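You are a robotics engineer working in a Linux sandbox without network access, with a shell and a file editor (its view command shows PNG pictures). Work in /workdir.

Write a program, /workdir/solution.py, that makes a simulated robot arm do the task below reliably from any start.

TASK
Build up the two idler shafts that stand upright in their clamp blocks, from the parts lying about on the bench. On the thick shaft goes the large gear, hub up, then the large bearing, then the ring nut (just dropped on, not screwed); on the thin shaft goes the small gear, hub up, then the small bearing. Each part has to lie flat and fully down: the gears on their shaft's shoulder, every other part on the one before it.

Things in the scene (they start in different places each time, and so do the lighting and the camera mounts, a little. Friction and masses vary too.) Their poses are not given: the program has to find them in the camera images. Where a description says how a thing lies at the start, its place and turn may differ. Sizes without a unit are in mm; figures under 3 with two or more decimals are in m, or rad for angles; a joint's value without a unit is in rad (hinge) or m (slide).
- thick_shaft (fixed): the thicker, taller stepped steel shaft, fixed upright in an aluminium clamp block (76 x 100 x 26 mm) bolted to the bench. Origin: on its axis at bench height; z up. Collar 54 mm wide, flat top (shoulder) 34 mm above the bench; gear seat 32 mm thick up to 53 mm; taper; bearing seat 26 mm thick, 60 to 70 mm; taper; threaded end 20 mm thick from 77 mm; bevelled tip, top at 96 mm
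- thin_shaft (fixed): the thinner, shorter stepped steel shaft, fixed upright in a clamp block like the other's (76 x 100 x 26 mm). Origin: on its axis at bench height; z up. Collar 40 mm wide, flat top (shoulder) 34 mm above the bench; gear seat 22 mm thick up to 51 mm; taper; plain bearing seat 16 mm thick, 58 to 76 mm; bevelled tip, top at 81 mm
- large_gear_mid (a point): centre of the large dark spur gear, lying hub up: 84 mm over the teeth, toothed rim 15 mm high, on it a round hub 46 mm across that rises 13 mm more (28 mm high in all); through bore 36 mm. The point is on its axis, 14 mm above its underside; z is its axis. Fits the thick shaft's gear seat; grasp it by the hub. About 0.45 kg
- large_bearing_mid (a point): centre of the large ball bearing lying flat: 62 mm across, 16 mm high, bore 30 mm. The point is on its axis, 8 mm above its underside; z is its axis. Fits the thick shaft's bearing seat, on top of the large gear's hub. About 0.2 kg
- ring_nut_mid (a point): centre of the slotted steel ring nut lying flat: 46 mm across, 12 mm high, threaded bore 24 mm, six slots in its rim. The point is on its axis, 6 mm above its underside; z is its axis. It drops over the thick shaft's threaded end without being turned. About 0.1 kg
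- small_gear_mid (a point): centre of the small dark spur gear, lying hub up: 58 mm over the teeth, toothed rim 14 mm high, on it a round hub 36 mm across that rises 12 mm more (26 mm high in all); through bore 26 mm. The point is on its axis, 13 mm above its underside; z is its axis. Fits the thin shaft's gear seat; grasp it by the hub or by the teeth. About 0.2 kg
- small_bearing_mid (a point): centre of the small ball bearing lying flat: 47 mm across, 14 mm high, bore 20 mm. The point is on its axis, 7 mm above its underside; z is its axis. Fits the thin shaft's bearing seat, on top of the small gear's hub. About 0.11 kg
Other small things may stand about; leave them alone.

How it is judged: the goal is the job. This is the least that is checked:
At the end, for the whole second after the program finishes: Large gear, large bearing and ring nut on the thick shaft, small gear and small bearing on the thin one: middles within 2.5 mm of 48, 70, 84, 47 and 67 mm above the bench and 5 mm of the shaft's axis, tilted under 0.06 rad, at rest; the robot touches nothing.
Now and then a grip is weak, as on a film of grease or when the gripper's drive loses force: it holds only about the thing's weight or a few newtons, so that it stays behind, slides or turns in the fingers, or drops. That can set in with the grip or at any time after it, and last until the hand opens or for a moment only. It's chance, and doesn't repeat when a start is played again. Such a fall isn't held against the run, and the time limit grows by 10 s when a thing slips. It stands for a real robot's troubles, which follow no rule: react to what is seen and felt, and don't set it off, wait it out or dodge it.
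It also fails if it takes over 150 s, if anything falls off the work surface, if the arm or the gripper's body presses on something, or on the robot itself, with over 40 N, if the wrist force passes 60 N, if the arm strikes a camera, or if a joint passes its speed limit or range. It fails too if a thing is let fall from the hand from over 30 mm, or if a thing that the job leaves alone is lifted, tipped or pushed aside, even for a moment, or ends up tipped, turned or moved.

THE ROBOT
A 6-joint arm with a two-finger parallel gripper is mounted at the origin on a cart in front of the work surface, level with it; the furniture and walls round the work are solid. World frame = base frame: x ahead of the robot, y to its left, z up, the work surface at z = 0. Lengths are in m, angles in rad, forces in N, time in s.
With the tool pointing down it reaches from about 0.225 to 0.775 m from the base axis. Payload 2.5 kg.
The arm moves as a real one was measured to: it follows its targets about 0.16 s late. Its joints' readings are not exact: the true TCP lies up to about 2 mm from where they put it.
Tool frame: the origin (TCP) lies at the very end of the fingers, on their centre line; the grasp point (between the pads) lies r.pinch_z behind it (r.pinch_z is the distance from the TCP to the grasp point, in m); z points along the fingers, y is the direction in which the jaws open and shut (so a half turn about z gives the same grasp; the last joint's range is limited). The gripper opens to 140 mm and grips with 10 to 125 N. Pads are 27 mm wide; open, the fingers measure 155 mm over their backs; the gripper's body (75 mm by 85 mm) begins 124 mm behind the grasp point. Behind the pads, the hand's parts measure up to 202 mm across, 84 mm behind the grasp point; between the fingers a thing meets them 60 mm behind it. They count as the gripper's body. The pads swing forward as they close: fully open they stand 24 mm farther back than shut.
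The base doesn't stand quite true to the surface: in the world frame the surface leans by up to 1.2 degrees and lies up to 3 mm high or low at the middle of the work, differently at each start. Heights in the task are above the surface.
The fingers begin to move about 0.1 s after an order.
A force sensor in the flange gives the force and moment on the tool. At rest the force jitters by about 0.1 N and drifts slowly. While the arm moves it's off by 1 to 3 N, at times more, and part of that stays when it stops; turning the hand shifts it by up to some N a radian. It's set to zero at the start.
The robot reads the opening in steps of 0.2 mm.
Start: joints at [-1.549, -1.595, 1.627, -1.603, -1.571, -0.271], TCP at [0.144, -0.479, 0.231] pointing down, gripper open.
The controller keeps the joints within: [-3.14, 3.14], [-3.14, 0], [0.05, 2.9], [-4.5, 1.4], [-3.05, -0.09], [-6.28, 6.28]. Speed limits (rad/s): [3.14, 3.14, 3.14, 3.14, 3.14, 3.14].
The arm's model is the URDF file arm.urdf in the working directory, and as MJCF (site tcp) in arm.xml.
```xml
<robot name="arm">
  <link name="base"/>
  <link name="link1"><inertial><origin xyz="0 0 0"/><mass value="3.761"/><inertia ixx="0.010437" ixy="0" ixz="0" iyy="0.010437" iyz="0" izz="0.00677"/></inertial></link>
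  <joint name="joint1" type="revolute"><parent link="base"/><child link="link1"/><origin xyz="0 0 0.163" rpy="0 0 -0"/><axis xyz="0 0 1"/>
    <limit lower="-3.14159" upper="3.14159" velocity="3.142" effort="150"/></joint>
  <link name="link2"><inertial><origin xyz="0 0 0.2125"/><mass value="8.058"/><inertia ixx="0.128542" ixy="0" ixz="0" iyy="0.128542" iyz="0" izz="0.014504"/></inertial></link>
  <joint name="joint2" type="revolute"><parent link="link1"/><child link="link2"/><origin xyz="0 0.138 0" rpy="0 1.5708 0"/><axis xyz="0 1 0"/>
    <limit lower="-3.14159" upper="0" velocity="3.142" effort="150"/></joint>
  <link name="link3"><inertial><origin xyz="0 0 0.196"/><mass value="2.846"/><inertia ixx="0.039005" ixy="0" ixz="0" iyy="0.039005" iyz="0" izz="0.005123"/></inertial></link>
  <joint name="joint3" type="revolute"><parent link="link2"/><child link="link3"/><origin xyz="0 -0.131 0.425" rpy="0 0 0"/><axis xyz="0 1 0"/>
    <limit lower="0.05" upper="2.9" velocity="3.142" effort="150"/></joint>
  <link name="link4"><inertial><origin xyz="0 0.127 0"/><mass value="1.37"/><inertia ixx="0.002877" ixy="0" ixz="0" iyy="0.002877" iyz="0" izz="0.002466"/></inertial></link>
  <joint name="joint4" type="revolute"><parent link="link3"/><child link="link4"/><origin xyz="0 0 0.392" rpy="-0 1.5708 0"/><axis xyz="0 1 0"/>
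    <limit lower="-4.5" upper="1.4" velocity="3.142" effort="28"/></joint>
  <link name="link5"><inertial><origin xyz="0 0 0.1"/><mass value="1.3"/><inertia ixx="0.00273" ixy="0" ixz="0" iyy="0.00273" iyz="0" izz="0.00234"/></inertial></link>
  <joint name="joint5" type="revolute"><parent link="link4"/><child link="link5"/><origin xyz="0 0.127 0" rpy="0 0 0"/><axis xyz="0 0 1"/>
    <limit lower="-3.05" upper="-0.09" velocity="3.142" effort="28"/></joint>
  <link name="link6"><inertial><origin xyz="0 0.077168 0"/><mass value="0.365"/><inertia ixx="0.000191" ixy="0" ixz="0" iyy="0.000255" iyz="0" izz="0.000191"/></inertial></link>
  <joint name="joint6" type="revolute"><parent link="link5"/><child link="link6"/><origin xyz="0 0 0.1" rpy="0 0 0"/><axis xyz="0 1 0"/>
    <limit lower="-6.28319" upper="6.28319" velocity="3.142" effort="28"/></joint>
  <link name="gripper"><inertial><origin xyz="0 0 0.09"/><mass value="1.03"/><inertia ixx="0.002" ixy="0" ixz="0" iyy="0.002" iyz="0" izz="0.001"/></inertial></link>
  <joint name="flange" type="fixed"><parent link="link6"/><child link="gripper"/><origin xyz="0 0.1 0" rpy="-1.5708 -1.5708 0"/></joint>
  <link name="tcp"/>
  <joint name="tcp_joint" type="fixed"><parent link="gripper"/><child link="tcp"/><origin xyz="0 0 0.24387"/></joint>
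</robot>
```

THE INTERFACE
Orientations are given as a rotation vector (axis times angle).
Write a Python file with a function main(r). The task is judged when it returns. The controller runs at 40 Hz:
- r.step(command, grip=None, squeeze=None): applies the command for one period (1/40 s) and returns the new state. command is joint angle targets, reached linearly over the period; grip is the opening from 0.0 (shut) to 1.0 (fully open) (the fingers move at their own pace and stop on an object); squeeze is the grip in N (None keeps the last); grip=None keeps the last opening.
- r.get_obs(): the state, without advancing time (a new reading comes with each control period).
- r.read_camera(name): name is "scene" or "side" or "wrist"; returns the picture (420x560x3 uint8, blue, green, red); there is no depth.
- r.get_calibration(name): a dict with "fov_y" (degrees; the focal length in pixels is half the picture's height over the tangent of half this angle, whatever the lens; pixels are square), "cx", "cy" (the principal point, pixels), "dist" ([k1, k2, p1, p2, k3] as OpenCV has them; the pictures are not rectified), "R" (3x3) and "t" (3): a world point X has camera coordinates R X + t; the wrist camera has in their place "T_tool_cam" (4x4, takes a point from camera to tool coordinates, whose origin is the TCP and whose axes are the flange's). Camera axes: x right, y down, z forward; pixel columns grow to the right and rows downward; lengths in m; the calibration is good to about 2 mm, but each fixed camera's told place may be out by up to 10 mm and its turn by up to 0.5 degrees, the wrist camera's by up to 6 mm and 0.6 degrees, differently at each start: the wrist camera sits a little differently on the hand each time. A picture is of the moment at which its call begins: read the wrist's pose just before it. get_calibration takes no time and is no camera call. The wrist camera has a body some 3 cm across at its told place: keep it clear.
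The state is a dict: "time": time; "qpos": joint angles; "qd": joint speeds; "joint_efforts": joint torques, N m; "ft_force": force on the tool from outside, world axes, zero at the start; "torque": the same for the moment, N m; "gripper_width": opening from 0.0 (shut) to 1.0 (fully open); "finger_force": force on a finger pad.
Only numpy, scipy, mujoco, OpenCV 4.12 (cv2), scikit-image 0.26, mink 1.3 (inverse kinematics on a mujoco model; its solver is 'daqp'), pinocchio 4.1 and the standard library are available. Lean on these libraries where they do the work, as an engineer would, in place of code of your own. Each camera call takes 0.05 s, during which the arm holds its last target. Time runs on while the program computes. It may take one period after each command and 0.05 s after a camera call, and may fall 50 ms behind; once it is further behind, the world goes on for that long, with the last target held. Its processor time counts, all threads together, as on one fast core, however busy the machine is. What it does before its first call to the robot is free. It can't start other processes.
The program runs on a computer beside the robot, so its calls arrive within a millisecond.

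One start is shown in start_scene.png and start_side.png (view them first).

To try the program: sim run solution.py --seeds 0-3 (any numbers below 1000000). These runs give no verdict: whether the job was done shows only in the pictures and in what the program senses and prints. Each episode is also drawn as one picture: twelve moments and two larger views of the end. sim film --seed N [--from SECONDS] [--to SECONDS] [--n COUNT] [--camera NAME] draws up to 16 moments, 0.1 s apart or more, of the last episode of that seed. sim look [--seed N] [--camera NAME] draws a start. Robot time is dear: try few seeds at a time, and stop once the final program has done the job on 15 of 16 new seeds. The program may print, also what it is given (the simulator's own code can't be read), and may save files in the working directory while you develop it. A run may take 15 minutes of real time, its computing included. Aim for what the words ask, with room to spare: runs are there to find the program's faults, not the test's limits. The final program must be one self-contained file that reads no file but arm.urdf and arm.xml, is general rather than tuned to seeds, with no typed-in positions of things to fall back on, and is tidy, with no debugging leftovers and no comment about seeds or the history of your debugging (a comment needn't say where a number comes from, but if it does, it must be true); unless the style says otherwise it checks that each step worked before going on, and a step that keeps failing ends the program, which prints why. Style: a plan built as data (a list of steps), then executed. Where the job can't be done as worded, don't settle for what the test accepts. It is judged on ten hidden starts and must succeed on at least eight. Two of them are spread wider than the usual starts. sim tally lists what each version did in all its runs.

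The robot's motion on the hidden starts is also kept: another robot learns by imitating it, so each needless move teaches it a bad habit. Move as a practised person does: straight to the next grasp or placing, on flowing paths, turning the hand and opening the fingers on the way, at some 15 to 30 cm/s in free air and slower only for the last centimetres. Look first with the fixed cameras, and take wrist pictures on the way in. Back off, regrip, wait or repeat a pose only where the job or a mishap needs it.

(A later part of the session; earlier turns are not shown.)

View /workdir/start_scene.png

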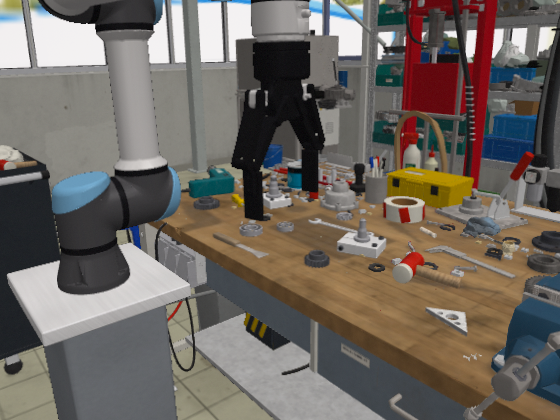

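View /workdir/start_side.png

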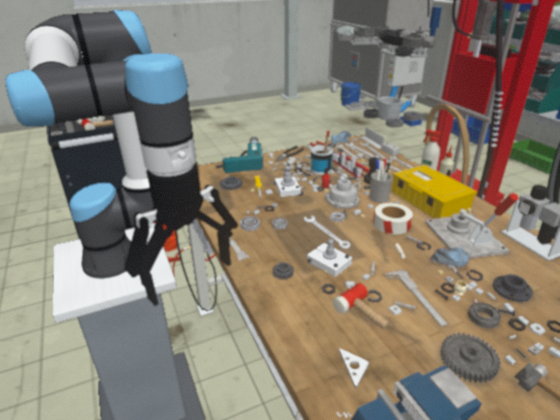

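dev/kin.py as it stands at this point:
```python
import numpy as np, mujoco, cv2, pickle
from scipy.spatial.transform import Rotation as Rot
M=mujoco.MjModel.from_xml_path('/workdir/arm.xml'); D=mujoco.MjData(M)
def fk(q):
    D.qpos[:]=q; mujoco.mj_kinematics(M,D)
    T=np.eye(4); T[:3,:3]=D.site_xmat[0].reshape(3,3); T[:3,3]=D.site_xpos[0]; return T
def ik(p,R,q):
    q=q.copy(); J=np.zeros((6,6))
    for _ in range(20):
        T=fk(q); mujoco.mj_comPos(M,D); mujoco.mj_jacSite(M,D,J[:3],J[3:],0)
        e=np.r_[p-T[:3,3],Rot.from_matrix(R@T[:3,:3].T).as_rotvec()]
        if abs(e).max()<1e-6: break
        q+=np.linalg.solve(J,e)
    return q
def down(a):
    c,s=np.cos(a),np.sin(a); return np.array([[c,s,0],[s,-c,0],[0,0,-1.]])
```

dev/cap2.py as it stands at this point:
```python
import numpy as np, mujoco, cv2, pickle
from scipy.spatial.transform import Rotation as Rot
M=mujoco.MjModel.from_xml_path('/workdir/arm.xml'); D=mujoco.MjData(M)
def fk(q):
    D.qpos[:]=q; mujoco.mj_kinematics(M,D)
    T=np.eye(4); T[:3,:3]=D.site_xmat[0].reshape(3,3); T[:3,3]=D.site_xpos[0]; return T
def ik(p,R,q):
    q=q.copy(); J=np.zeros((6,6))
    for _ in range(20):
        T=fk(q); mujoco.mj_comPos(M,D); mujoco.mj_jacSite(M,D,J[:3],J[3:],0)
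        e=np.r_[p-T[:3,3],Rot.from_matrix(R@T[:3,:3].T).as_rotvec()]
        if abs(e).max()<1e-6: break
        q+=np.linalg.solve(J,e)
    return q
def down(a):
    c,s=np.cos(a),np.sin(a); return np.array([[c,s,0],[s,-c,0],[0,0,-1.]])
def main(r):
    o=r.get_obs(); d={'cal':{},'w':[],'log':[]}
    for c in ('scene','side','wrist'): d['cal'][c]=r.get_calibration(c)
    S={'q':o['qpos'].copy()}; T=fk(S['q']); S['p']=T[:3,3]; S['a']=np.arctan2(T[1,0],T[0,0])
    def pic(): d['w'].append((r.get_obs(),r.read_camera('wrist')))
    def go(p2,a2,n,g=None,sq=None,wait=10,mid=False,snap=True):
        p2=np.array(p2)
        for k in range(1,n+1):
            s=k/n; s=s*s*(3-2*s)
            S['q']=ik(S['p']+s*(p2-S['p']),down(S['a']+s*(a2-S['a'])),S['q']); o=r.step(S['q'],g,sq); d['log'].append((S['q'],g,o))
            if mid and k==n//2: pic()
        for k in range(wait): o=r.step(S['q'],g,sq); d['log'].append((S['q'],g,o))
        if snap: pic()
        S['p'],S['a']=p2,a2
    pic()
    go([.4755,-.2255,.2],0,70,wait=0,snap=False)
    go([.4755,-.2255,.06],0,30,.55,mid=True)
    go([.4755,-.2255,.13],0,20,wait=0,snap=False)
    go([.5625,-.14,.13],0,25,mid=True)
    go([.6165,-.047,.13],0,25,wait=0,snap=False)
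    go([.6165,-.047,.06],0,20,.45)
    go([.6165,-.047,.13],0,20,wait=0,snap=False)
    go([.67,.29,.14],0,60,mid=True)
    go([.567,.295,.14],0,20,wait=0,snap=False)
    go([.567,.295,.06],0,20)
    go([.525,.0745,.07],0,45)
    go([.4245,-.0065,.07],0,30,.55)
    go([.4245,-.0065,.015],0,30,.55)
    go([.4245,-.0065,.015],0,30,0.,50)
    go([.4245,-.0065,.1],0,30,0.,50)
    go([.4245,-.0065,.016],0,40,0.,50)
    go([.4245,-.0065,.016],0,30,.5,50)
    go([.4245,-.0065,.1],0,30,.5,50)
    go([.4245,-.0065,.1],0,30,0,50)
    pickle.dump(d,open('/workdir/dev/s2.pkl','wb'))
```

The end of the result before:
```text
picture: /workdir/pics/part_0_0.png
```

```bash
cd /workdir; sim film --seed 0 --from 12.6 --to 15.2 --n 12 --camera wrist
```

View /workdir/pics/part_0_1.png

```text
picture: /workdir/pics/part_1_0.png
```

```text
The path /workdir/pics/part_0_1.png does not exist. Please provide a valid path.
```

View /workdir/pics/part_1_0.png

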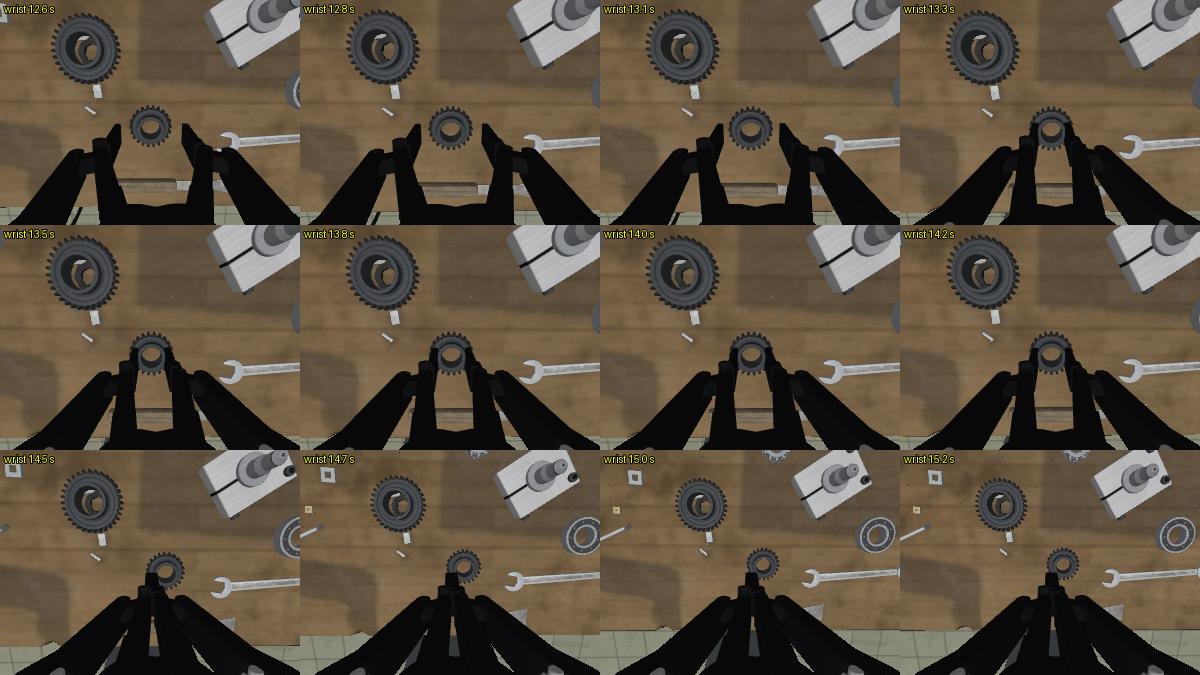

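```bash
cd /workdir; python3 - <<'E'
s=open('dev/cap2.py').read()
s=s.replace("def main(r):\n    o=r.get_obs(); d={'cal':{},'w':[],'log':[]}","d={'cal':{},'w':[],'log':[]}\ndef main(r):\n    try: run(r)\n    finally: pickle.dump(d,open('/workdir/dev/s2.pkl','wb'))\ndef run(r):\n    o=r.get_obs()")
s=s.replace("            if mid and","            if o['ft_force'][2]>8 and p2[2]<S['p'][2]:\n                p2=fk(o['qpos'])[:3,3].copy(); S['q']=o['qpos'].copy(); print('touch',p2); break\n            if mid and")
s=s.replace("go([.4245,-.0065,.015],0,30,.55)\n    go([.4245,-.0065,.015],0,30,0.,50)","go([.4245,-.0065,.02],0,20,.35,wait=0,snap=False)\n    go([.4245,-.0065,.0],0,50,.33)\n    P=S['p']+[0,0,.002]\n    go(P,0,10,.33,snap=False)\n    go(P,0,20,0.,50)")
s=s.replace("go([.4245,-.0065,.016],0,40,0.,50)\n    go([.4245,-.0065,.016],0,30,.5,50)","go(P+[0,0,.006],0,30,0.,50,wait=0,snap=False)\n    go(P-[0,0,.003],0,30,0.,50)\n    go(S['p'],0,10,.4,50)")
s=s.replace(".07],0,30,.55)",".07],0,30,.35)")
open('dev/cap2.py','w').write(s)
E
sim run dev/cap2.py --seeds 0; python3 -c "
import pickle,cv2,numpy as np
d=pickle.load(open('dev/s2.pkl','rb'))
im=[cv2.resize(w[1][90:310,170:390],None,fx=2.2,fy=2.2,interpolation=cv2.INTER_CUBIC) for w in d['w'][1:]]
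print(len(im)); im+=[im[0]*0]*(20-len(im))
cv2.imwrite('dev/m.png',np.vstack([np.hstack(im[k:k+4]) for k in (0,4,8,12)]))
"
```

View /workdir/dev/m.png

```text
seed 0: ran (21.25 s)
  peaks (forces smoothed over 0.04 s; joint_speed as a share of its limit): {'wrist_N': 30.06, 'joint_speed': 0.28}
  printed:
    touch [ 0.42472686 -0.00649355  0.01416676]
    touch [ 0.42456207 -0.00643778  0.01661644]
seed 0 drawn, picture: /workdir/pics/film_15_0.png
1 run
17
```

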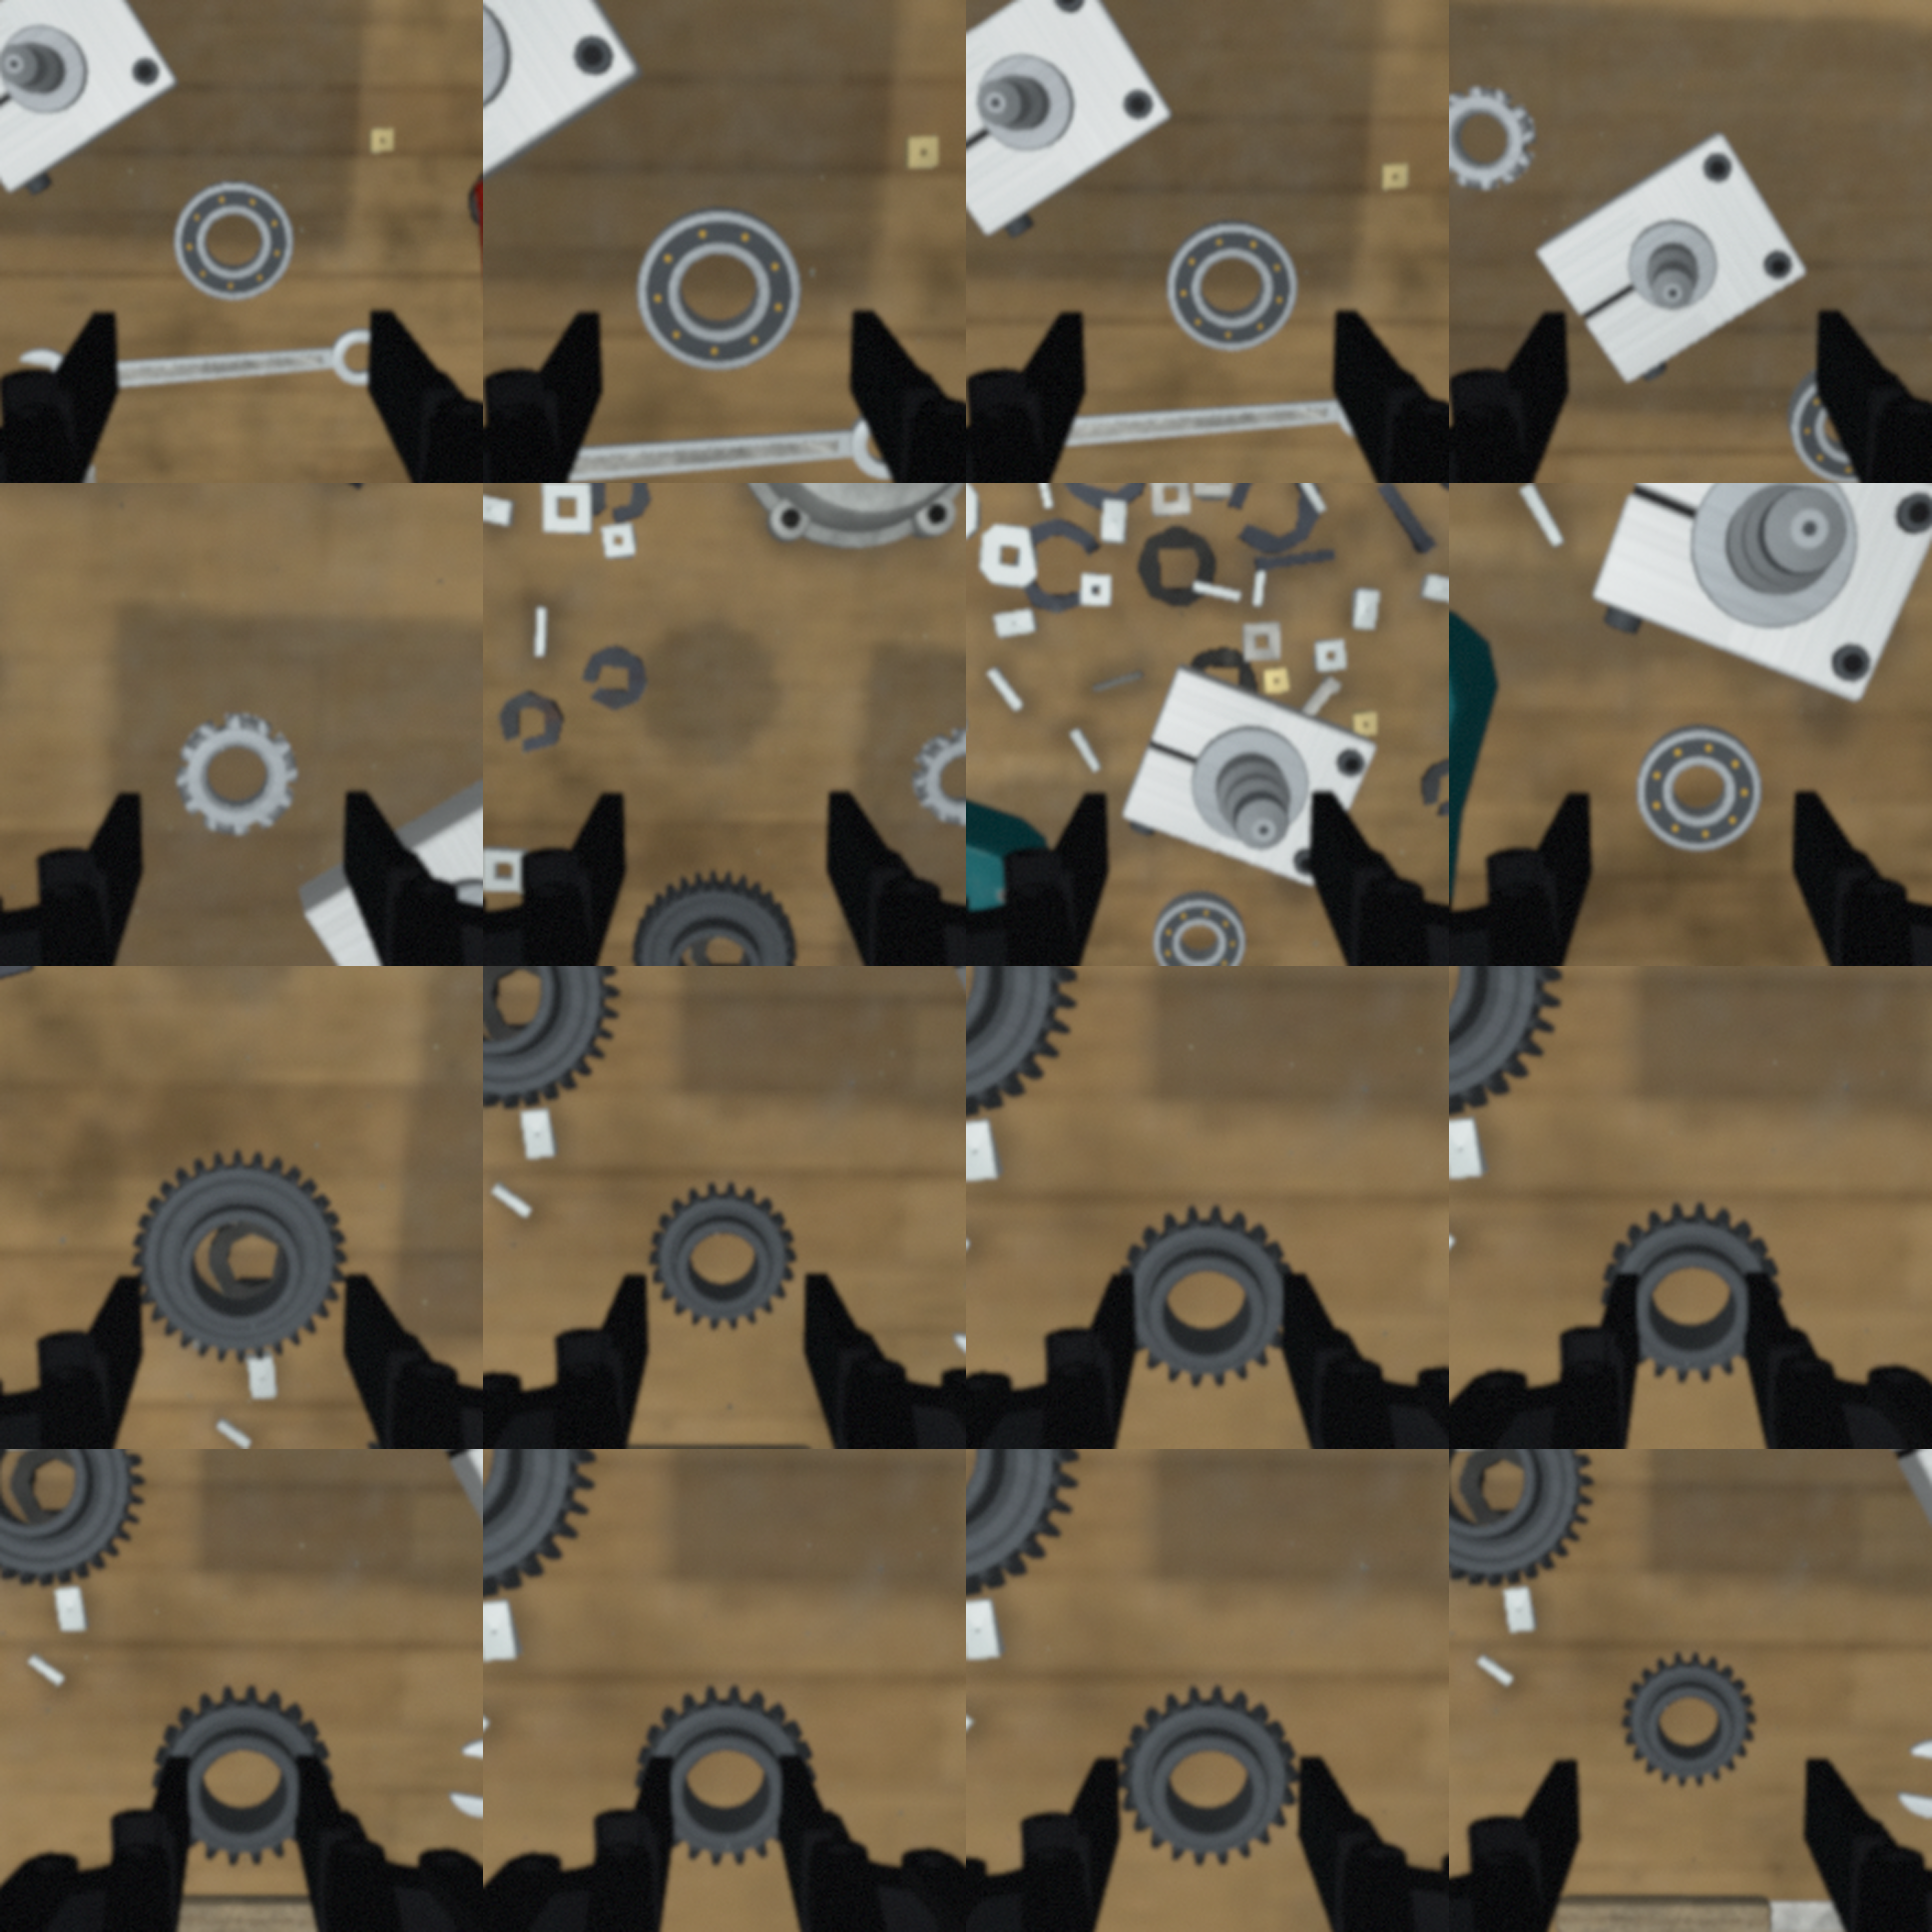

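```bash
cd /workdir; python3 - <<'E'
import sys; sys.path.insert(0,'dev')
from kin import *
np.set_printoptions(precision=2,suppress=True,linewidth=200)
d=pickle.load(open('dev/s2.pkl','rb'))
for i,(q,g,o) in enumerate(d['log']):
    if 60<i<140 and i%2==0 or i>495 and (i%2==0 or 540<i<600):
        print(i,'%.3f'%o['time'],fk(q)[:3,3]*1e3,(fk(o['qpos'])[:3,3]-fk(q)[:3,3])*1e3,g,'%.1f %.1f'%(o['gripper_width']*140,o['finger_force']),o['ft_force'],o['torque'])
E
```

```text
62 1.625 [ 466.23 -232.59  200.87] [-21.73 -17.2    2.14] None 140.0 0.0 [-7.58 -2.07  0.88] [-0.06  0.21  0.06]
64 1.675 [ 470.67 -229.19  200.45] [-18.32 -14.48   1.8 ] None 140.0 0.0 [-8.18 -3.62 -0.08] [-0.06  0.21  0.07]
66 1.725 [ 473.73 -226.86  200.17] [-14.64 -11.54   1.42] None 140.0 0.0 [-7.59 -2.44 -0.67] [-0.05  0.2   0.08]
68 1.775 [ 475.3  -225.65  200.02] [-10.68  -8.4    1.02] None 140.0 0.0 [-8.14 -2.4  -0.22] [-0.06  0.18  0.08]
70 1.825 [ 475.5  -225.5   199.54] [-6.64 -5.21  1.07] 0.55 140.0 0.0 [-7.68 -3.31  0.14] [-0.06  0.17  0.06]
72 1.875 [ 475.5  -225.5   196.08] [-3.75 -2.93  4.24] 0.55 140.0 0.0 [-8.11 -3.37  0.01] [-0.06  0.21  0.08]
74 1.925 [ 475.5  -225.5   189.63] [-1.96 -1.64  9.86] 0.55 135.9 0.0 [-7.25 -3.53  0.16] [-0.11  0.23  0.07]
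76 1.975 [ 475.5  -225.5   180.69] [-0.94 -0.93 16.42] 0.55 124.0 0.0 [-8.16 -4.23  0.9 ] [-0.12  0.25  0.07]
78 2.025 [ 475.5  -225.5   169.76] [-0.31 -0.63 23.01] 0.55 111.5 0.0 [-7.95 -3.39  0.66] [-0.12  0.25  0.06]
80 2.075 [ 475.5  -225.5   157.34] [ 0.04 -0.49 28.81] 0.55 98.8 0.0 [-8.39 -4.    1.01] [-0.12  0.28  0.08]
82 2.125 [ 475.5  -225.5   143.92] [ 0.25 -0.44 33.46] 0.55 86.4 0.0 [-9.1  -3.76  0.88] [-0.13  0.27  0.08]
84 2.175 [ 475.5 -225.5  130. ] [ 0.38 -0.44 36.85] 0.55 77.5 0.0 [-9.39 -3.86  0.97] [-0.13  0.29  0.08]
86 2.275 [ 475.5  -225.5   116.08] [ 0.11 -0.12 28.31] 0.55 76.9 0.0 [-8.35 -3.14 -0.74] [-0.11  0.33  0.1 ]
88 2.325 [ 475.5  -225.5   102.66] [ 0.25 -0.22 32.76] 0.55 76.9 0.0 [-8.33 -3.5   1.31] [-0.14  0.3   0.07]
90 2.375 [ 475.5  -225.5    90.24] [ 0.45 -0.38 34.97] 0.55 76.9 0.0 [-9.34 -4.18  1.1 ] [-0.13  0.32  0.09]
92 2.425 [ 475.5  -225.5    79.31] [ 0.49 -0.4  34.43] 0.55 76.9 0.0 [-8.46 -3.79 -0.14] [-0.14  0.29  0.07]
94 2.475 [ 475.5  -225.5    70.37] [ 0.43 -0.35 31.58] 0.55 76.9 0.0 [-8.92 -3.8  -0.46] [-0.15  0.29  0.07]
96 2.525 [ 475.5  -225.5    63.92] [ 0.32 -0.26 26.81] 0.55 76.9 0.0 [-9.34 -4.25 -0.29] [-0.14  0.28  0.06]
98 2.575 [ 475.5  -225.5    60.46] [ 0.17 -0.15 20.35] 0.55 76.9 0.0 [-8.77 -4.29 -0.39] [-0.13  0.26  0.07]
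100 2.625 [ 475.5 -225.5   60. ] [ 0.01 -0.02 12.77] 0.55 76.9 0.0 [-8.28 -4.47 -1.29] [-0.13  0.28  0.07]
102 2.675 [ 475.5 -225.5   60. ] [-0.14  0.1   7.13] 0.55 76.9 0.0 [-8.33 -3.46 -1.34] [-0.15  0.29  0.08]
104 2.725 [ 475.5 -225.5   60. ] [-0.17  0.13  3.84] 0.55 76.9 0.0 [-8.4  -3.68 -1.55] [-0.14  0.29  0.07]
106 2.775 [ 475.5 -225.5   60. ] [-0.09  0.06  2.05] 0.55 76.9 0.0 [-8.23 -3.91 -0.76] [-0.11  0.29  0.07]
108 2.825 [ 475.5 -225.5   60. ] [-0.08  0.06  1.04] 0.55 76.9 0.0 [-8.54 -3.96  0.09] [-0.15  0.32  0.07]
110 2.925 [ 475.5  -225.5    60.51] [-0.04  0.03 -0.23] None 76.9 0.0 [-7.92 -4.07 -0.01] [-0.13  0.28  0.08]
112 2.975 [ 475.5  -225.5    64.25] [-0.04  0.03 -4.05] None 76.9 0.0 [-8.43 -4.13 -0.02] [-0.14  0.27  0.08]
114 3.025 [ 475.5  -225.5    70.94] [ -0.13   0.11 -10.09] None 76.9 0.0 [-8.19 -4.2  -0.59] [-0.14  0.29  0.08]
116 3.075 [ 475.5  -225.5    79.72] [ -0.22   0.17 -16.58] None 76.9 0.0 [-8.1  -3.53 -1.36] [-0.13  0.27  0.06]
118 3.125 [ 475.5  -225.5    89.77] [ -0.24   0.19 -22.2 ] None 76.9 0.0 [-8.33 -3.91 -2.21] [-0.16  0.28  0.07]
120 3.175 [ 475.5  -225.5   100.23] [ -0.18   0.13 -26.18] None 76.9 0.0 [-8.87 -4.   -1.94] [-0.14  0.3   0.08]
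122 3.225 [ 475.5  -225.5   110.28] [ -0.06   0.04 -28.09] None 76.9 0.0 [-8.41 -4.94 -0.58] [-0.15  0.29  0.08]
124 3.275 [ 475.5  -225.5   119.06] [  0.08  -0.07 -27.74] None 76.9 0.0 [-8.3  -3.76 -0.35] [-0.13  0.29  0.05]
126 3.325 [ 475.5  -225.5   125.75] [  0.21  -0.17 -25.  ] None 76.9 0.0 [-7.57 -4.86 -0.63] [-0.14  0.29  0.06]
128 3.375 [ 475.5  -225.5   129.49] [  0.31  -0.25 -19.81] None 76.9 0.0 [-8.8  -4.4  -0.18] [-0.14  0.29  0.06]
130 3.425 [ 475.91 -225.1   130.  ] [ -0.03  -0.7  -12.7 ] None 76.9 0.0 [-8.72 -4.19  0.84] [-0.14  0.31  0.08]
132 3.475 [ 478.96 -222.1   130.  ] [-2.99 -3.67 -7.14] None 76.9 0.0 [-8.69 -4.04  0.59] [-0.17  0.33  0.07]
134 3.525 [ 484.55 -216.61  130.  ] [-8.01 -8.5  -3.8 ] None 76.9 0.0 [-8.78 -4.55 -0.34] [-0.24  0.41  0.06]
136 3.575 [ 492.14 -209.14  130.  ] [-13.7  -13.96  -1.98] None 76.9 0.0 [-9.69 -5.26 -0.27] [-0.28  0.46  0.08]
138 3.625 [ 501.21 -200.24  130.  ] [-19.05 -19.13  -1.08] None 76.9 0.0 [-10.01  -5.61  -0.96] [-0.29  0.43  0.07]
496 12.975 [424.5   -6.5   11.79] [ 0.02 -0.01  3.24] 0.33 46.1 0.0 [-8.01 -4.19  0.5 ] [-0.15  0.27  0.08]
498 13.025 [424.5  -6.5  10.6] [0.23 0.01 3.57] 0.33 46.3 11.9 [-14.12  -3.03  23.34] [0.93 2.01 0.16]
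500 13.075 [424.73  -6.49  14.17] [ 0.93 -0.22 -0.19] 0.33 46.3 18.5 [-13.91  -2.2   36.71] [1.22 2.18 0.15]
502 13.125 [424.73  -6.49  14.17] [ 1.15 -0.27  0.01] 0.33 46.3 10.1 [-10.56  -3.16  20.55] [0.6  0.86 0.09]
504 13.175 [424.73  -6.49  14.17] [ 1.03 -0.26  0.19] 0.33 46.3 5.0 [-7.15 -4.01 10.24] [ 0.04 -0.28  0.02]
506 13.225 [424.73  -6.49  14.17] [ 0.9  -0.24  0.29] 0.33 46.3 3.2 [-7.04 -4.57  6.69] [-0.08 -0.34  0.03]
508 13.275 [424.73  -6.49  14.17] [ 0.73 -0.2   0.32] 0.33 46.1 2.7 [-7.07 -4.36  4.97] [-0.09 -0.26  0.03]
510 13.375 [424.73  -6.49  14.37] [ 0.59 -0.16  0.16] 0.33 46.1 2.3 [-7.13 -4.28  4.56] [-0.12 -0.2   0.04]
512 13.425 [424.73  -6.49  14.87] [ 0.52 -0.14 -0.31] 0.33 46.1 1.9 [-7.55 -4.19  3.93] [-0.12 -0.15  0.05]
514 13.475 [424.73  -6.49  15.46] [ 0.37 -0.11 -0.83] 0.33 46.1 0.7 [-8.36 -4.34  1.49] [-0.19  0.07  0.06]
516 13.525 [424.73  -6.49  15.96] [ 0.12 -0.04 -1.2 ] 0.33 46.1 0.0 [-8.75 -3.83  0.12] [-0.13  0.31  0.08]
518 13.575 [424.73  -6.49  16.17] [ 0.    0.   -1.08] 0.33 46.1 0.0 [-8.48 -4.17 -0.34] [-0.13  0.3   0.07]
520 13.625 [424.73  -6.49  16.17] [ 0.    0.   -0.69] 0.33 46.1 0.0 [-8.55 -4.29 -0.27] [-0.15  0.28  0.07]
522 13.675 [424.73  -6.49  16.17] [ 0.02 -0.01 -0.38] 0.33 46.1 0.0 [-8.46 -3.98 -0.11] [-0.16  0.28  0.08]
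524 13.725 [424.73  -6.49  16.17] [ 0.02 -0.01 -0.2 ] 0.33 46.1 0.0 [-8.84 -4.31 -0.22] [-0.15  0.29  0.05]
526 13.775 [424.73  -6.49  16.17] [ 0.03 -0.01 -0.1 ] 0.33 46.1 0.0 [-8.37 -4.08 -0.24] [-0.13  0.28  0.08]
528 13.825 [424.73  -6.49  16.17] [ 0.02 -0.01 -0.05] 0.33 46.1 0.0 [-8.3  -4.03 -0.13] [-0.13  0.28  0.07]
530 13.875 [424.73  -6.49  16.17] [ 0.01  0.   -0.03] 0.0 46.1 0.0 [-8.42 -3.95 -0.04] [-0.14  0.27  0.06]
532 13.925 [424.73  -6.49  16.17] [ 0.    0.   -0.02] 0.0 46.1 0.0 [-8.16 -4.19  0.1 ] [-0.15  0.29  0.07]
534 13.975 [424.73  -6.49  16.17] [ 0.01  0.05 -0.01] 0.0 36.3 5.3 [-8.62  5.71  4.12] [1.63 0.24 0.07]
536 14.025 [424.73  -6.49  16.17] [ 0.4  -0.11  0.39] 0.0 32.9 48.7 [-9.33 -3.47  6.47] [0.09 0.7  0.07]
538 14.075 [424.73  -6.49  16.17] [ 0.4  -0.1   0.39] 0.0 32.9 48.7 [-9.06 -3.57  6.83] [0.08 0.61 0.08]
540 14.125 [424.73  -6.49  16.17] [ 0.39 -0.1   0.39] 0.0 32.9 48.7 [-9.24 -3.51  6.78] [0.08 0.59 0.08]
541 14.150 [424.73  -6.49  16.17] [ 0.4  -0.1   0.39] 0.0 32.9 48.7 [-9.28 -3.28  6.97] [0.08 0.59 0.08]
542 14.175 [424.73  -6.49  16.17] [ 0.4  -0.1   0.39] 0.0 32.9 48.7 [-9.27 -3.35  6.81] [0.08 0.59 0.07]
543 14.200 [424.73  -6.49  16.17] [ 0.4  -0.1   0.39] 0.0 32.9 48.7 [-8.95 -3.39  6.81] [0.07 0.59 0.07]
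544 14.225 [424.73  -6.49  16.17] [ 0.4  -0.1   0.39] 0.0 32.9 48.7 [-9.09 -3.24  6.85] [0.09 0.6  0.07]
545 14.250 [424.73  -6.49  16.17] [ 0.4  -0.1   0.39] 0.0 32.9 48.7 [-9.27 -3.49  7.12] [0.08 0.58 0.1 ]
546 14.275 [424.73  -6.49  16.17] [ 0.39 -0.1   0.39] 0.0 32.9 48.7 [-9.07 -3.57  6.96] [0.07 0.59 0.06]
547 14.300 [424.73  -6.49  16.17] [ 0.4  -0.1   0.39] 0.0 32.9 48.7 [-8.98 -3.37  6.9 ] [0.07 0.59 0.09]
548 14.325 [424.73  -6.49  16.17] [ 0.4  -0.1   0.39] 0.0 32.9 48.7 [-8.91 -3.42  6.74] [0.07 0.58 0.08]
549 14.350 [424.73  -6.49  16.17] [ 0.4  -0.1   0.39] 0.0 32.9 48.7 [-9.16 -3.68  7.06] [0.09 0.6  0.08]
550 14.375 [424.73  -6.49  16.17] [ 0.4  -0.1   0.39] 0.0 32.9 48.7 [-9.25 -3.44  7.07] [0.08 0.59 0.08]
551 14.400 [424.73  -6.49  16.17] [ 0.4  -0.1   0.39] 0.0 32.9 48.7 [-8.92 -3.54  6.64] [0.07 0.59 0.07]
552 14.425 [424.73  -6.49  16.17] [ 0.4  -0.1   0.39] 0.0 32.9 48.7 [-9.08 -3.53  6.68] [0.09 0.6  0.08]
553 14.450 [424.73  -6.49  16.17] [ 0.4  -0.1   0.39] 0.0 32.9 48.7 [-9.35 -3.65  6.93] [0.09 0.58 0.07]
554 14.475 [424.73  -6.49  16.17] [ 0.4  -0.1   0.39] 0.0 32.9 48.7 [-9.08 -3.59  6.93] [0.09 0.58 0.08]
555 14.500 [424.73  -6.49  16.17] [ 0.4  -0.1   0.39] 0.0 32.9 48.7 [-9.22 -3.3   6.85] [0.09 0.59 0.08]
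556 14.525 [424.73  -6.49  16.17] [ 0.4  -0.1   0.39] 0.0 32.9 48.7 [-9.37 -3.55  7.1 ] [0.09 0.58 0.08]
557 14.550 [424.73  -6.49  16.17] [ 0.4  -0.1   0.39] 0.0 32.9 48.7 [-9.31 -3.46  6.99] [0.07 0.59 0.08]
558 14.575 [424.73  -6.49  16.17] [ 0.4  -0.1   0.39] 0.0 32.9 48.7 [-9.05 -3.53  7.11] [0.08 0.58 0.07]
559 14.650 [424.73  -6.49  16.44] [ 0.4  -0.1   0.12] 0.0 32.9 48.7 [-9.21 -3.57  6.8 ] [0.08 0.58 0.09]
560 14.675 [424.72  -6.49  17.24] [ 0.4  -0.1  -0.68] 0.0 32.9 48.7 [-8.97 -3.56  6.45] [0.07 0.55 0.07]
561 14.700 [424.72  -6.49  18.51] [ 0.39 -0.09 -1.93] 0.0 32.9 48.7 [-8.03 -3.97  4.81] [-0.    0.25  0.07]
562 14.725 [424.72  -6.49  20.24] [ 0.33 -0.07 -3.58] 0.0 32.9 48.9 [-7.36 -4.12  0.23] [-0.13  0.01  0.07]
563 14.750 [424.71  -6.49  22.38] [ 0.14 -0.02 -5.56] 0.0 32.9 49.1 [-8.44 -4.13 -3.29] [-0.14  0.28  0.06]
564 14.775 [424.7   -6.49  24.89] [-0.11  0.04 -7.72] 0.0 32.9 49.1 [-8.08 -3.81 -3.34] [-0.12  0.33  0.07]
565 14.800 [424.7   -6.49  27.73] [-0.26  0.09 -9.86] 0.0 32.9 49.1 [-8.48 -4.12 -3.42] [-0.14  0.32  0.05]
566 14.825 [424.69  -6.49  30.87] [ -0.32   0.11 -11.92] 0.0 32.9 49.1 [-8.74 -3.7  -3.4 ] [-0.14  0.3   0.07]
567 14.850 [424.68  -6.49  34.27] [ -0.34   0.12 -13.89] 0.0 32.9 49.1 [-8.67 -4.07 -3.91] [-0.13  0.3   0.07]
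568 14.875 [424.67  -6.5   37.9 ] [ -0.34   0.12 -15.72] 0.0 32.9 49.1 [-8.22 -4.48 -4.1 ] [-0.15  0.29  0.07]
569 14.900 [424.66  -6.5   41.71] [ -0.32   0.12 -17.4 ] 0.0 32.9 49.1 [-9.06 -4.26 -3.89] [-0.14  0.3   0.07]
570 14.925 [424.65  -6.5   45.68] [ -0.3    0.11 -18.91] 0.0 32.9 49.1 [-8.33 -4.37 -4.18] [-0.13  0.31  0.07]
571 14.950 [424.64  -6.5   49.75] [ -0.26   0.1  -20.24] 0.0 32.9 49.1 [-8.97 -4.04 -3.68] [-0.13  0.3   0.06]
572 14.975 [424.62  -6.5   53.9 ] [ -0.21   0.08 -21.38] 0.0 32.9 49.1 [-8.86 -3.46 -3.58] [-0.14  0.29  0.08]
573 15.000 [424.61  -6.5   58.08] [ -0.17   0.07 -22.31] 0.0 32.9 49.1 [-8.9  -4.23 -3.92] [-0.13  0.3   0.08]
574 15.025 [424.6   -6.5   62.27] [ -0.11   0.05 -23.04] 0.0 32.9 49.1 [-8.95 -4.3  -3.54] [-0.12  0.31  0.08]
575 15.050 [424.59  -6.5   66.42] [ -0.06   0.04 -23.55] 0.0 32.9 49.1 [-8.78 -4.65 -2.28] [-0.15  0.29  0.07]
576 15.075 [424.58  -6.5   70.49] [ -0.02   0.02 -23.86] 0.0 32.9 49.1 [-8.75 -3.62 -2.46] [-0.15  0.29  0.07]
577 15.100 [424.57  -6.5   74.45] [  0.03   0.01 -23.94] 0.0 32.9 49.1 [-8.59 -2.91 -2.4 ] [-0.13  0.3   0.06]
578 15.125 [424.56  -6.5   78.27] [  0.08  -0.01 -23.8 ] 0.0 32.9 49.1 [-9.17 -3.51 -2.83] [-0.13  0.32  0.07]
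579 15.150 [424.55  -6.5   81.89] [  0.12  -0.02 -23.45] 0.0 32.9 49.1 [-9.39 -3.39 -3.04] [-0.14  0.31  0.07]
580 15.175 [424.54  -6.5   85.3 ] [  0.15  -0.04 -22.87] 0.0 32.9 49.1 [-8.31 -3.32 -2.21] [-0.13  0.29  0.06]
581 15.200 [424.53  -6.5   88.44] [  0.18  -0.04 -22.07] 0.0 32.9 49.1 [-8.41 -4.46 -2.61] [-0.14  0.29  0.06]
582 15.225 [424.52  -6.5   91.28] [  0.2   -0.05 -21.05] 0.0 32.9 49.1 [-8.28 -3.36 -2.34] [-0.13  0.29  0.07]
583 15.250 [424.52  -6.5   93.79] [  0.22  -0.06 -19.81] 0.0 32.9 49.1 [-8.22 -3.43 -2.45] [-0.14  0.3   0.07]
584 15.275 [424.51  -6.5   95.93] [  0.24  -0.07 -18.35] 0.0 32.9 49.1 [-8.03 -3.98 -2.65] [-0.15  0.29  0.06]
585 15.300 [424.51  -6.5   97.65] [  0.25  -0.07 -16.67] 0.0 32.9 49.1 [-8.72 -4.09 -2.55] [-0.14  0.29  0.08]
586 15.325 [424.5   -6.5   98.93] [  0.25  -0.07 -14.76] 0.0 32.9 49.1 [-9.16 -3.49 -2.64] [-0.13  0.3   0.08]
587 15.350 [424.5   -6.5   99.73] [  0.24  -0.06 -12.64] 0.0 32.9 49.1 [-8.22 -4.5  -2.57] [-0.14  0.29  0.08]
588 15.375 [424.5  -6.5 100. ] [  0.24  -0.06 -10.29] 0.0 32.9 49.1 [-8.1  -4.56 -1.83] [-0.13  0.31  0.05]
589 15.400 [424.5  -6.5 100. ] [ 0.24 -0.07 -8.  ] 0.0 32.9 49.1 [-8.45 -3.96 -1.62] [-0.13  0.31  0.06]
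590 15.425 [424.5  -6.5 100. ] [ 0.23 -0.06 -6.09] 0.0 32.9 49.1 [-7.56 -3.92 -1.43] [-0.14  0.29  0.07]
591 15.450 [424.5  -6.5 100. ] [ 0.21 -0.06 -4.57] 0.0 32.9 49.1 [-8.04 -3.24 -1.51] [-0.11  0.3   0.06]
592 15.475 [424.5  -6.5 100. ] [ 0.18 -0.05 -3.39] 0.0 32.9 49.1 [-8.65 -4.09 -2.11] [-0.15  0.31  0.06]
593 15.500 [424.5  -6.5 100. ] [ 0.14 -0.03 -2.52] 0.0 32.9 49.1 [-8.32 -4.31 -2.02] [-0.13  0.29  0.07]
594 15.525 [424.5  -6.5 100. ] [ 0.09 -0.02 -1.87] 0.0 32.9 49.1 [-8.69 -4.19 -2.67] [-0.15  0.3   0.06]
595 15.550 [424.5  -6.5 100. ] [ 0.05 -0.   -1.4 ] 0.0 32.9 49.1 [-8.54 -4.63 -2.97] [-0.14  0.31  0.07]
596 15.575 [424.5  -6.5 100. ] [-0.    0.01 -1.06] 0.0 32.9 49.1 [-8.36 -4.48 -2.17] [-0.14  0.3   0.07]
597 15.600 [424.5  -6.5 100. ] [-0.03  0.02 -0.81] 0.0 32.9 49.1 [-8.18 -4.64 -2.46] [-0.15  0.29  0.07]
598 15.625 [424.5  -6.5 100. ] [-0.06  0.03 -0.63] 0.0 32.9 49.1 [-7.62 -3.65 -2.78] [-0.15  0.28  0.06]
599 15.700 [424.5   -6.5   99.75] [-0.11  0.05 -0.09] 0.0 32.9 49.1 [-8.05 -3.77 -2.66] [-0.13  0.26  0.07]
600 15.725 [424.5   -6.5   99.01] [-0.12  0.04  0.7 ] 0.0 32.9 49.1 [-7.86 -3.87 -2.71] [-0.12  0.28  0.06]
602 15.775 [424.51  -6.5   96.22] [-0.1   0.03  3.41] 0.0 32.9 49.1 [-8.03 -3.61 -2.84] [-0.13  0.29  0.06]
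604 15.825 [424.52  -6.5   91.91] [-0.05  0.02  7.01] 0.0 32.9 49.1 [-8.37 -3.84 -2.18] [-0.12  0.3   0.07]
606 15.875 [424.54  -6.5   86.35] [-0.05  0.02 10.73] 0.0 32.9 49.1 [-8.38 -3.66 -1.4 ] [-0.12  0.32  0.07]
608 15.925 [424.56  -6.5   79.82] [ 0.02 -0.01 14.22] 0.0 32.9 49.1 [-8.01 -3.34 -2.17] [-0.13  0.28  0.08]
610 15.975 [424.58  -6.5   72.6 ] [ 0.06 -0.02 17.19] 0.0 32.9 49.1 [-8.54 -3.19 -1.51] [-0.12  0.29  0.08]
612 16.025 [424.6   -6.5   64.97] [ 0.08 -0.03 19.47] 0.0 32.9 49.1 [-7.96 -4.82 -1.19] [-0.13  0.28  0.06]
614 16.075 [424.62  -6.5   57.2 ] [ 0.08 -0.03 20.98] 0.0 32.9 49.1 [-7.94 -4.08 -1.13] [-0.12  0.28  0.07]
616 16.125 [424.65  -6.5   49.56] [ 0.08 -0.03 21.72] 0.0 32.9 49.1 [-8.01 -3.86 -2.21] [-0.13  0.3   0.07]
618 16.175 [424.67  -6.5   42.35] [ 0.07 -0.03 21.66] 0.0 32.9 49.1 [-8.49 -4.03 -1.66] [-0.14  0.27  0.07]
620 16.225 [424.69  -6.49  35.82] [ 0.04 -0.02 20.79] 0.0 32.9 49.1 [-7.89 -4.06 -2.24] [-0.14  0.28  0.06]
622 16.275 [424.7   -6.49  30.26] [-0.   -0.   19.11] 0.0 32.9 49.1 [-8.   -4.29 -2.51] [-0.12  0.29  0.07]
624 16.325 [424.72  -6.49  25.95] [-0.06  0.01 16.61] 0.0 32.9 49.1 [-8.32 -4.04 -2.19] [-0.13  0.3   0.07]
626 16.375 [424.72  -6.49  23.16] [-0.14  0.04 13.29] 0.0 32.9 49.1 [-8.73 -4.56 -2.88] [-0.11  0.28  0.06]
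628 16.425 [424.73  -6.49  22.17] [-0.22  0.06  9.17] 0.0 32.9 49.1 [-8.94 -4.41 -2.7 ] [-0.14  0.29  0.07]
630 16.475 [424.73  -6.49  22.05] [-0.31  0.1   5.41] 0.0 32.9 49.1 [-8.23 -3.4  -2.96] [-0.12  0.28  0.07]
632 16.525 [424.73  -6.49  21.73] [-0.35  0.11  3.23] 0.0 32.9 49.1 [-8.54 -3.59 -2.38] [-0.14  0.3   0.07]
634 16.575 [424.73  -6.49  21.23] [-0.25  0.08  2.33] 0.0 32.9 49.1 [-8.59 -3.87 -2.36] [-0.13  0.31  0.06]
636 16.625 [424.73  -6.49  20.59] [-0.24  0.08  1.96] 0.0 32.9 49.1 [-8.67 -3.66 -2.27] [-0.12  0.31  0.07]
638 16.675 [424.73  -6.49  19.83] [-0.21  0.07  1.95] 0.0 32.9 49.1 [-8.57 -3.65 -1.85] [-0.14  0.29  0.07]
640 16.725 [424.73  -6.49  19.  ] [-0.18  0.06  2.09] 0.0 32.9 49.1 [-8.5  -3.39 -2.34] [-0.13  0.3   0.09]
642 16.775 [424.73  -6.49  18.12] [-0.17  0.06  2.24] 0.0 32.9 49.1 [-8.51 -3.81 -2.  ] [-0.13  0.29  0.05]
644 16.825 [424.73  -6.49  17.22] [-0.16  0.06  2.36] 0.0 32.9 49.1 [-8.11 -3.81 -1.79] [-0.12  0.29  0.07]
646 16.875 [424.73  -6.49  16.33] [-0.16  0.06  2.42] 0.0 32.9 49.1 [-8.04 -3.87 -1.74] [-0.14  0.28  0.07]
648 16.925 [424.73  -6.49  15.5 ] [-0.16  0.06  2.4 ] 0.0 32.9 49.1 [-7.92 -4.24 -2.09] [-0.14  0.29  0.05]
650 16.975 [424.73  -6.49  14.75] [-0.17  0.06  2.29] 0.0 32.9 49.1 [-8.71 -4.18 -1.98] [-0.14  0.3   0.06]
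652 17.025 [424.56  -6.44  16.62] [ 0.25 -0.09 -0.17] 0.0 32.9 50.7 [-12.64  -3.04  18.09] [0.34 1.54 0.08]
654 17.075 [424.56  -6.44  16.62] [ 0.72 -0.23 -0.16] 0.0 32.9 50.5 [-11.7   -2.57  16.22] [0.29 1.3  0.08]
656 17.125 [424.56  -6.44  16.62] [ 0.64 -0.18 -0.05] 0.0 32.9 49.7 [-7.43 -4.12  5.53] [-0.09 -0.06  0.06]
658 17.175 [424.56  -6.44  16.62] [ 0.5  -0.14  0.01] 0.0 32.9 49.5 [-7.55 -3.9   2.67] [-0.14 -0.04  0.06]
660 17.225 [424.56  -6.44  16.62] [ 0.34 -0.1   0.03] 0.0 32.9 49.4 [-7.69 -4.32  1.56] [-0.14  0.05  0.05]
662 17.325 [424.56  -6.44  16.62] [ 0.19 -0.05  0.06] 0.4 32.9 49.4 [-7.94 -4.15  0.46] [-0.15  0.07  0.06]
664 17.375 [424.56  -6.44  16.62] [ 0.15 -0.05  0.06] 0.4 32.9 49.3 [-7.69 -4.33  0.63] [-0.14  0.08  0.05]
666 17.425 [424.56  -6.44  16.62] [ 0.04 -0.01  0.01] 0.4 37.0 1.6 [-8.77 -3.87 -1.67] [-0.11  0.34  0.06]
668 17.475 [424.56  -6.44  16.62] [-0.02  0.01 -0.03] 0.4 49.0 0.0 [-8.55 -3.73  0.15] [-0.15  0.3   0.05]
670 17.525 [424.56  -6.44  16.62] [-0.   -0.   -0.01] 0.4 55.8 0.0 [-8.7  -4.11  0.24] [-0.14  0.29  0.06]
672 17.575 [424.56  -6.44  16.62] [ 0. -0. -0.] 0.4 55.9 0.0 [-8.83 -4.4   0.07] [-0.14  0.29  0.06]
674 17.625 [424.56  -6.44  16.62] [-0. -0. -0.] 0.4 55.9 0.0 [-8.54 -4.4  -0.07] [-0.15  0.29  0.07]
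676 17.675 [424.56  -6.44  16.62] [-0.    0.01 -0.  ] 0.4 55.9 0.0 [-8.51 -4.43 -0.16] [-0.16  0.27  0.06]
678 17.725 [424.56  -6.44  16.62] [ 0. -0.  0.] 0.4 55.9 0.0 [-8.83 -4.08 -0.24] [-0.16  0.28  0.07]
680 17.775 [424.56  -6.44  16.62] [ 0.   -0.01  0.  ] 0.4 55.9 0.0 [-8.26 -4.17  0.04] [-0.14  0.29  0.07]
682 17.875 [424.56  -6.44  16.89] [ 0.    0.   -0.27] 0.5 55.9 0.0 [-8.56 -4.33 -0.18] [-0.16  0.3   0.07]
684 17.925 [424.56  -6.44  18.95] [-0.01  0.01 -2.3 ] 0.5 55.9 0.0 [-8.58 -4.13 -0.21] [-0.16  0.3   0.08]
686 17.975 [424.56  -6.44  22.79] [-0.09  0.03 -5.75] 0.5 60.1 0.0 [-8.81 -3.93 -0.  ] [-0.15  0.28  0.09]
688 18.025 [424.55  -6.45  28.12] [-0.16  0.06 -9.75] 0.5 69.4 0.0 [-8.15 -4.03 -0.59] [-0.14  0.26  0.07]
690 18.075 [424.55  -6.45  34.63] [ -0.19   0.06 -13.67] 0.5 69.9 0.0 [-8.32 -3.28 -0.94] [-0.14  0.29  0.07]
692 18.125 [424.54  -6.46  42.03] [ -0.18   0.07 -17.16] 0.5 69.9 0.0 [-8.58 -3.69 -1.45] [-0.12  0.28  0.08]
694 18.175 [424.54  -6.46  50.02] [ -0.12   0.04 -19.98] 0.5 69.9 0.0 [-8.52 -4.17 -1.85] [-0.13  0.28  0.07]
696 18.225 [424.53  -6.47  58.31] [ -0.04   0.02 -22.04] 0.5 69.9 0.0 [-8.86 -5.09 -1.04] [-0.15  0.29  0.06]
698 18.275 [424.52  -6.48  66.6 ] [  0.06  -0.02 -23.27] 0.5 69.9 0.0 [-8.22 -4.07 -0.91] [-0.14  0.27  0.07]
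700 18.325 [424.52  -6.48  74.59] [  0.16  -0.04 -23.65] 0.5 69.9 0.0 [-7.97 -3.96  0.19] [-0.14  0.3   0.06]
702 18.375 [424.51  -6.49  81.99] [  0.23  -0.07 -23.16] 0.5 69.9 0.0 [-7.94 -3.11  0.59] [-0.13  0.28  0.08]
704 18.425 [424.51  -6.49  88.5 ] [  0.3   -0.09 -21.79] 0.5 69.9 0.0 [-9.12 -3.42  0.44] [-0.13  0.3   0.07]
706 18.475 [424.5   -6.5   93.82] [  0.34  -0.1  -19.55] 0.5 69.9 0.0 [-8.12 -3.72 -0.73] [-0.14  0.27  0.07]
708 18.525 [424.5   -6.5   97.67] [  0.36  -0.11 -16.42] 0.5 69.9 0.0 [-8.6 -4.1  0.3] [-0.13  0.27  0.07]
710 18.575 [424.5   -6.5   99.73] [  0.37  -0.11 -12.41] 0.5 69.9 0.0 [-8.8  -3.7   0.77] [-0.14  0.28  0.06]
712 18.625 [424.5  -6.5 100. ] [ 0.37 -0.11 -7.81] 0.5 69.9 0.0 [-9.06 -2.78 -0.73] [-0.13  0.29  0.06]
714 18.675 [424.5  -6.5 100. ] [ 0.35 -0.11 -4.39] 0.5 69.9 0.0 [-8.06 -3.68  0.37] [-0.14  0.28  0.07]
716 18.725 [424.5  -6.5 100. ] [ 0.28 -0.08 -2.35] 0.5 69.9 0.0 [-8.82 -3.75 -0.22] [-0.16  0.31  0.08]
718 18.775 [424.5  -6.5 100. ] [ 0.19 -0.06 -1.23] 0.5 69.9 0.0 [-8.49 -3.83 -0.29] [-0.14  0.29  0.07]
720 18.825 [424.5  -6.5 100. ] [ 0.12 -0.03 -0.65] 0.5 69.9 0.0 [-8.37 -3.71 -0.5 ] [-0.14  0.28  0.08]
722 18.925 [424.5  -6.5 100. ] [ 0.04 -0.01 -0.18] 0 69.9 0.0 [-8.16 -4.19 -0.49] [-0.14  0.29  0.08]
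724 18.975 [424.5  -6.5 100. ] [ 0.03 -0.01 -0.09] 0 69.9 0.0 [-8.45 -4.41 -0.68] [-0.16  0.26  0.06]
726 19.025 [424.5  -6.5 100. ] [ 0.03 -0.01 -0.04] 0 66.0 0.0 [-8.  -4.4 -0.9] [-0.15  0.27  0.06]
728 19.075 [424.5  -6.5 100. ] [ 0.01 -0.   -0.02] 0 53.9 0.0 [-7.9  -4.66 -0.69] [-0.15  0.26  0.04]
730 19.125 [424.5  -6.5 100. ] [ 0.    0.   -0.01] 0 41.4 0.0 [-7.87 -4.47 -0.54] [-0.15  0.28  0.07]
732 19.175 [424.5  -6.5 100. ] [ 0.    0.   -0.01] 0 28.9 0.0 [-8.02 -3.94 -0.65] [-0.16  0.28  0.07]
734 19.225 [424.5  -6.5 100. ] [ 0.  0. -0.] 0 16.4 0.0 [-7.83 -4.3  -0.33] [-0.14  0.27  0.08]
736 19.275 [424.5  -6.5 100. ] [-0.  0. -0.] 0 4.0 0.0 [-8.15 -4.14 -0.47] [-0.15  0.27  0.05]
738 19.325 [424.5  -6.5 100. ] [ 0. -0.  0.] 0 0.2 0.0 [-7.97 -3.9  -0.79] [-0.16  0.29  0.08]
740 19.375 [424.5  -6.5 100. ] [ 0. -0.  0.] 0 0.0 0.0 [-8.25 -4.08 -0.66] [-0.16  0.27  0.06]
742 19.425 [424.5  -6.5 100. ] [ 0. -0.  0.] 0 0.0 0.0 [-8.   -4.05 -0.52] [-0.14  0.27  0.07]
744 19.475 [424.5  -6.5 100. ] [0. 0. 0.] 0 0.0 0.0 [-8.09 -4.21 -0.99] [-0.15  0.28  0.08]
746 19.525 [424.5  -6.5 100. ] [0. 0. 0.] 0 0.0 0.0 [-7.74 -4.48 -0.66] [-0.15  0.27  0.06]
748 19.575 [424.5  -6.5 100. ] [ 0. -0.  0.] 0 0.0 0.0 [-7.87 -4.04 -0.68] [-0.14  0.29  0.07]
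750 19.625 [424.5  -6.5 100. ] [0. 0. 0.] 0 0.0 0.0 [-7.86 -4.09 -0.77] [-0.16  0.27  0.06]
752 19.675 [424.5  -6.5 100. ] [0. 0. 0.] 0 0.0 0.0 [-8.02 -4.42 -0.78] [-0.15  0.27  0.05]
754 19.725 [424.5  -6.5 100. ] [0. 0. 0.] 0 0.0 0.0 [-8.   -4.14 -0.54] [-0.15  0.29  0.06]
756 19.775 [424.5  -6.5 100. ] [0. 0. 0.] 0 0.0 0.0 [-8.26 -4.19 -0.57] [-0.15  0.29  0.07]
758 19.825 [424.5  -6.5 100. ] [-0. -0.  0.] 0 0.0 0.0 [-8.17 -4.09 -0.61] [-0.17  0.27  0.07]
760 19.875 [424.5  -6.5 100. ] [ 0. -0.  0.] 0 0.0 0.0 [-8.24 -4.21 -0.4 ] [-0.16  0.27  0.06]
```

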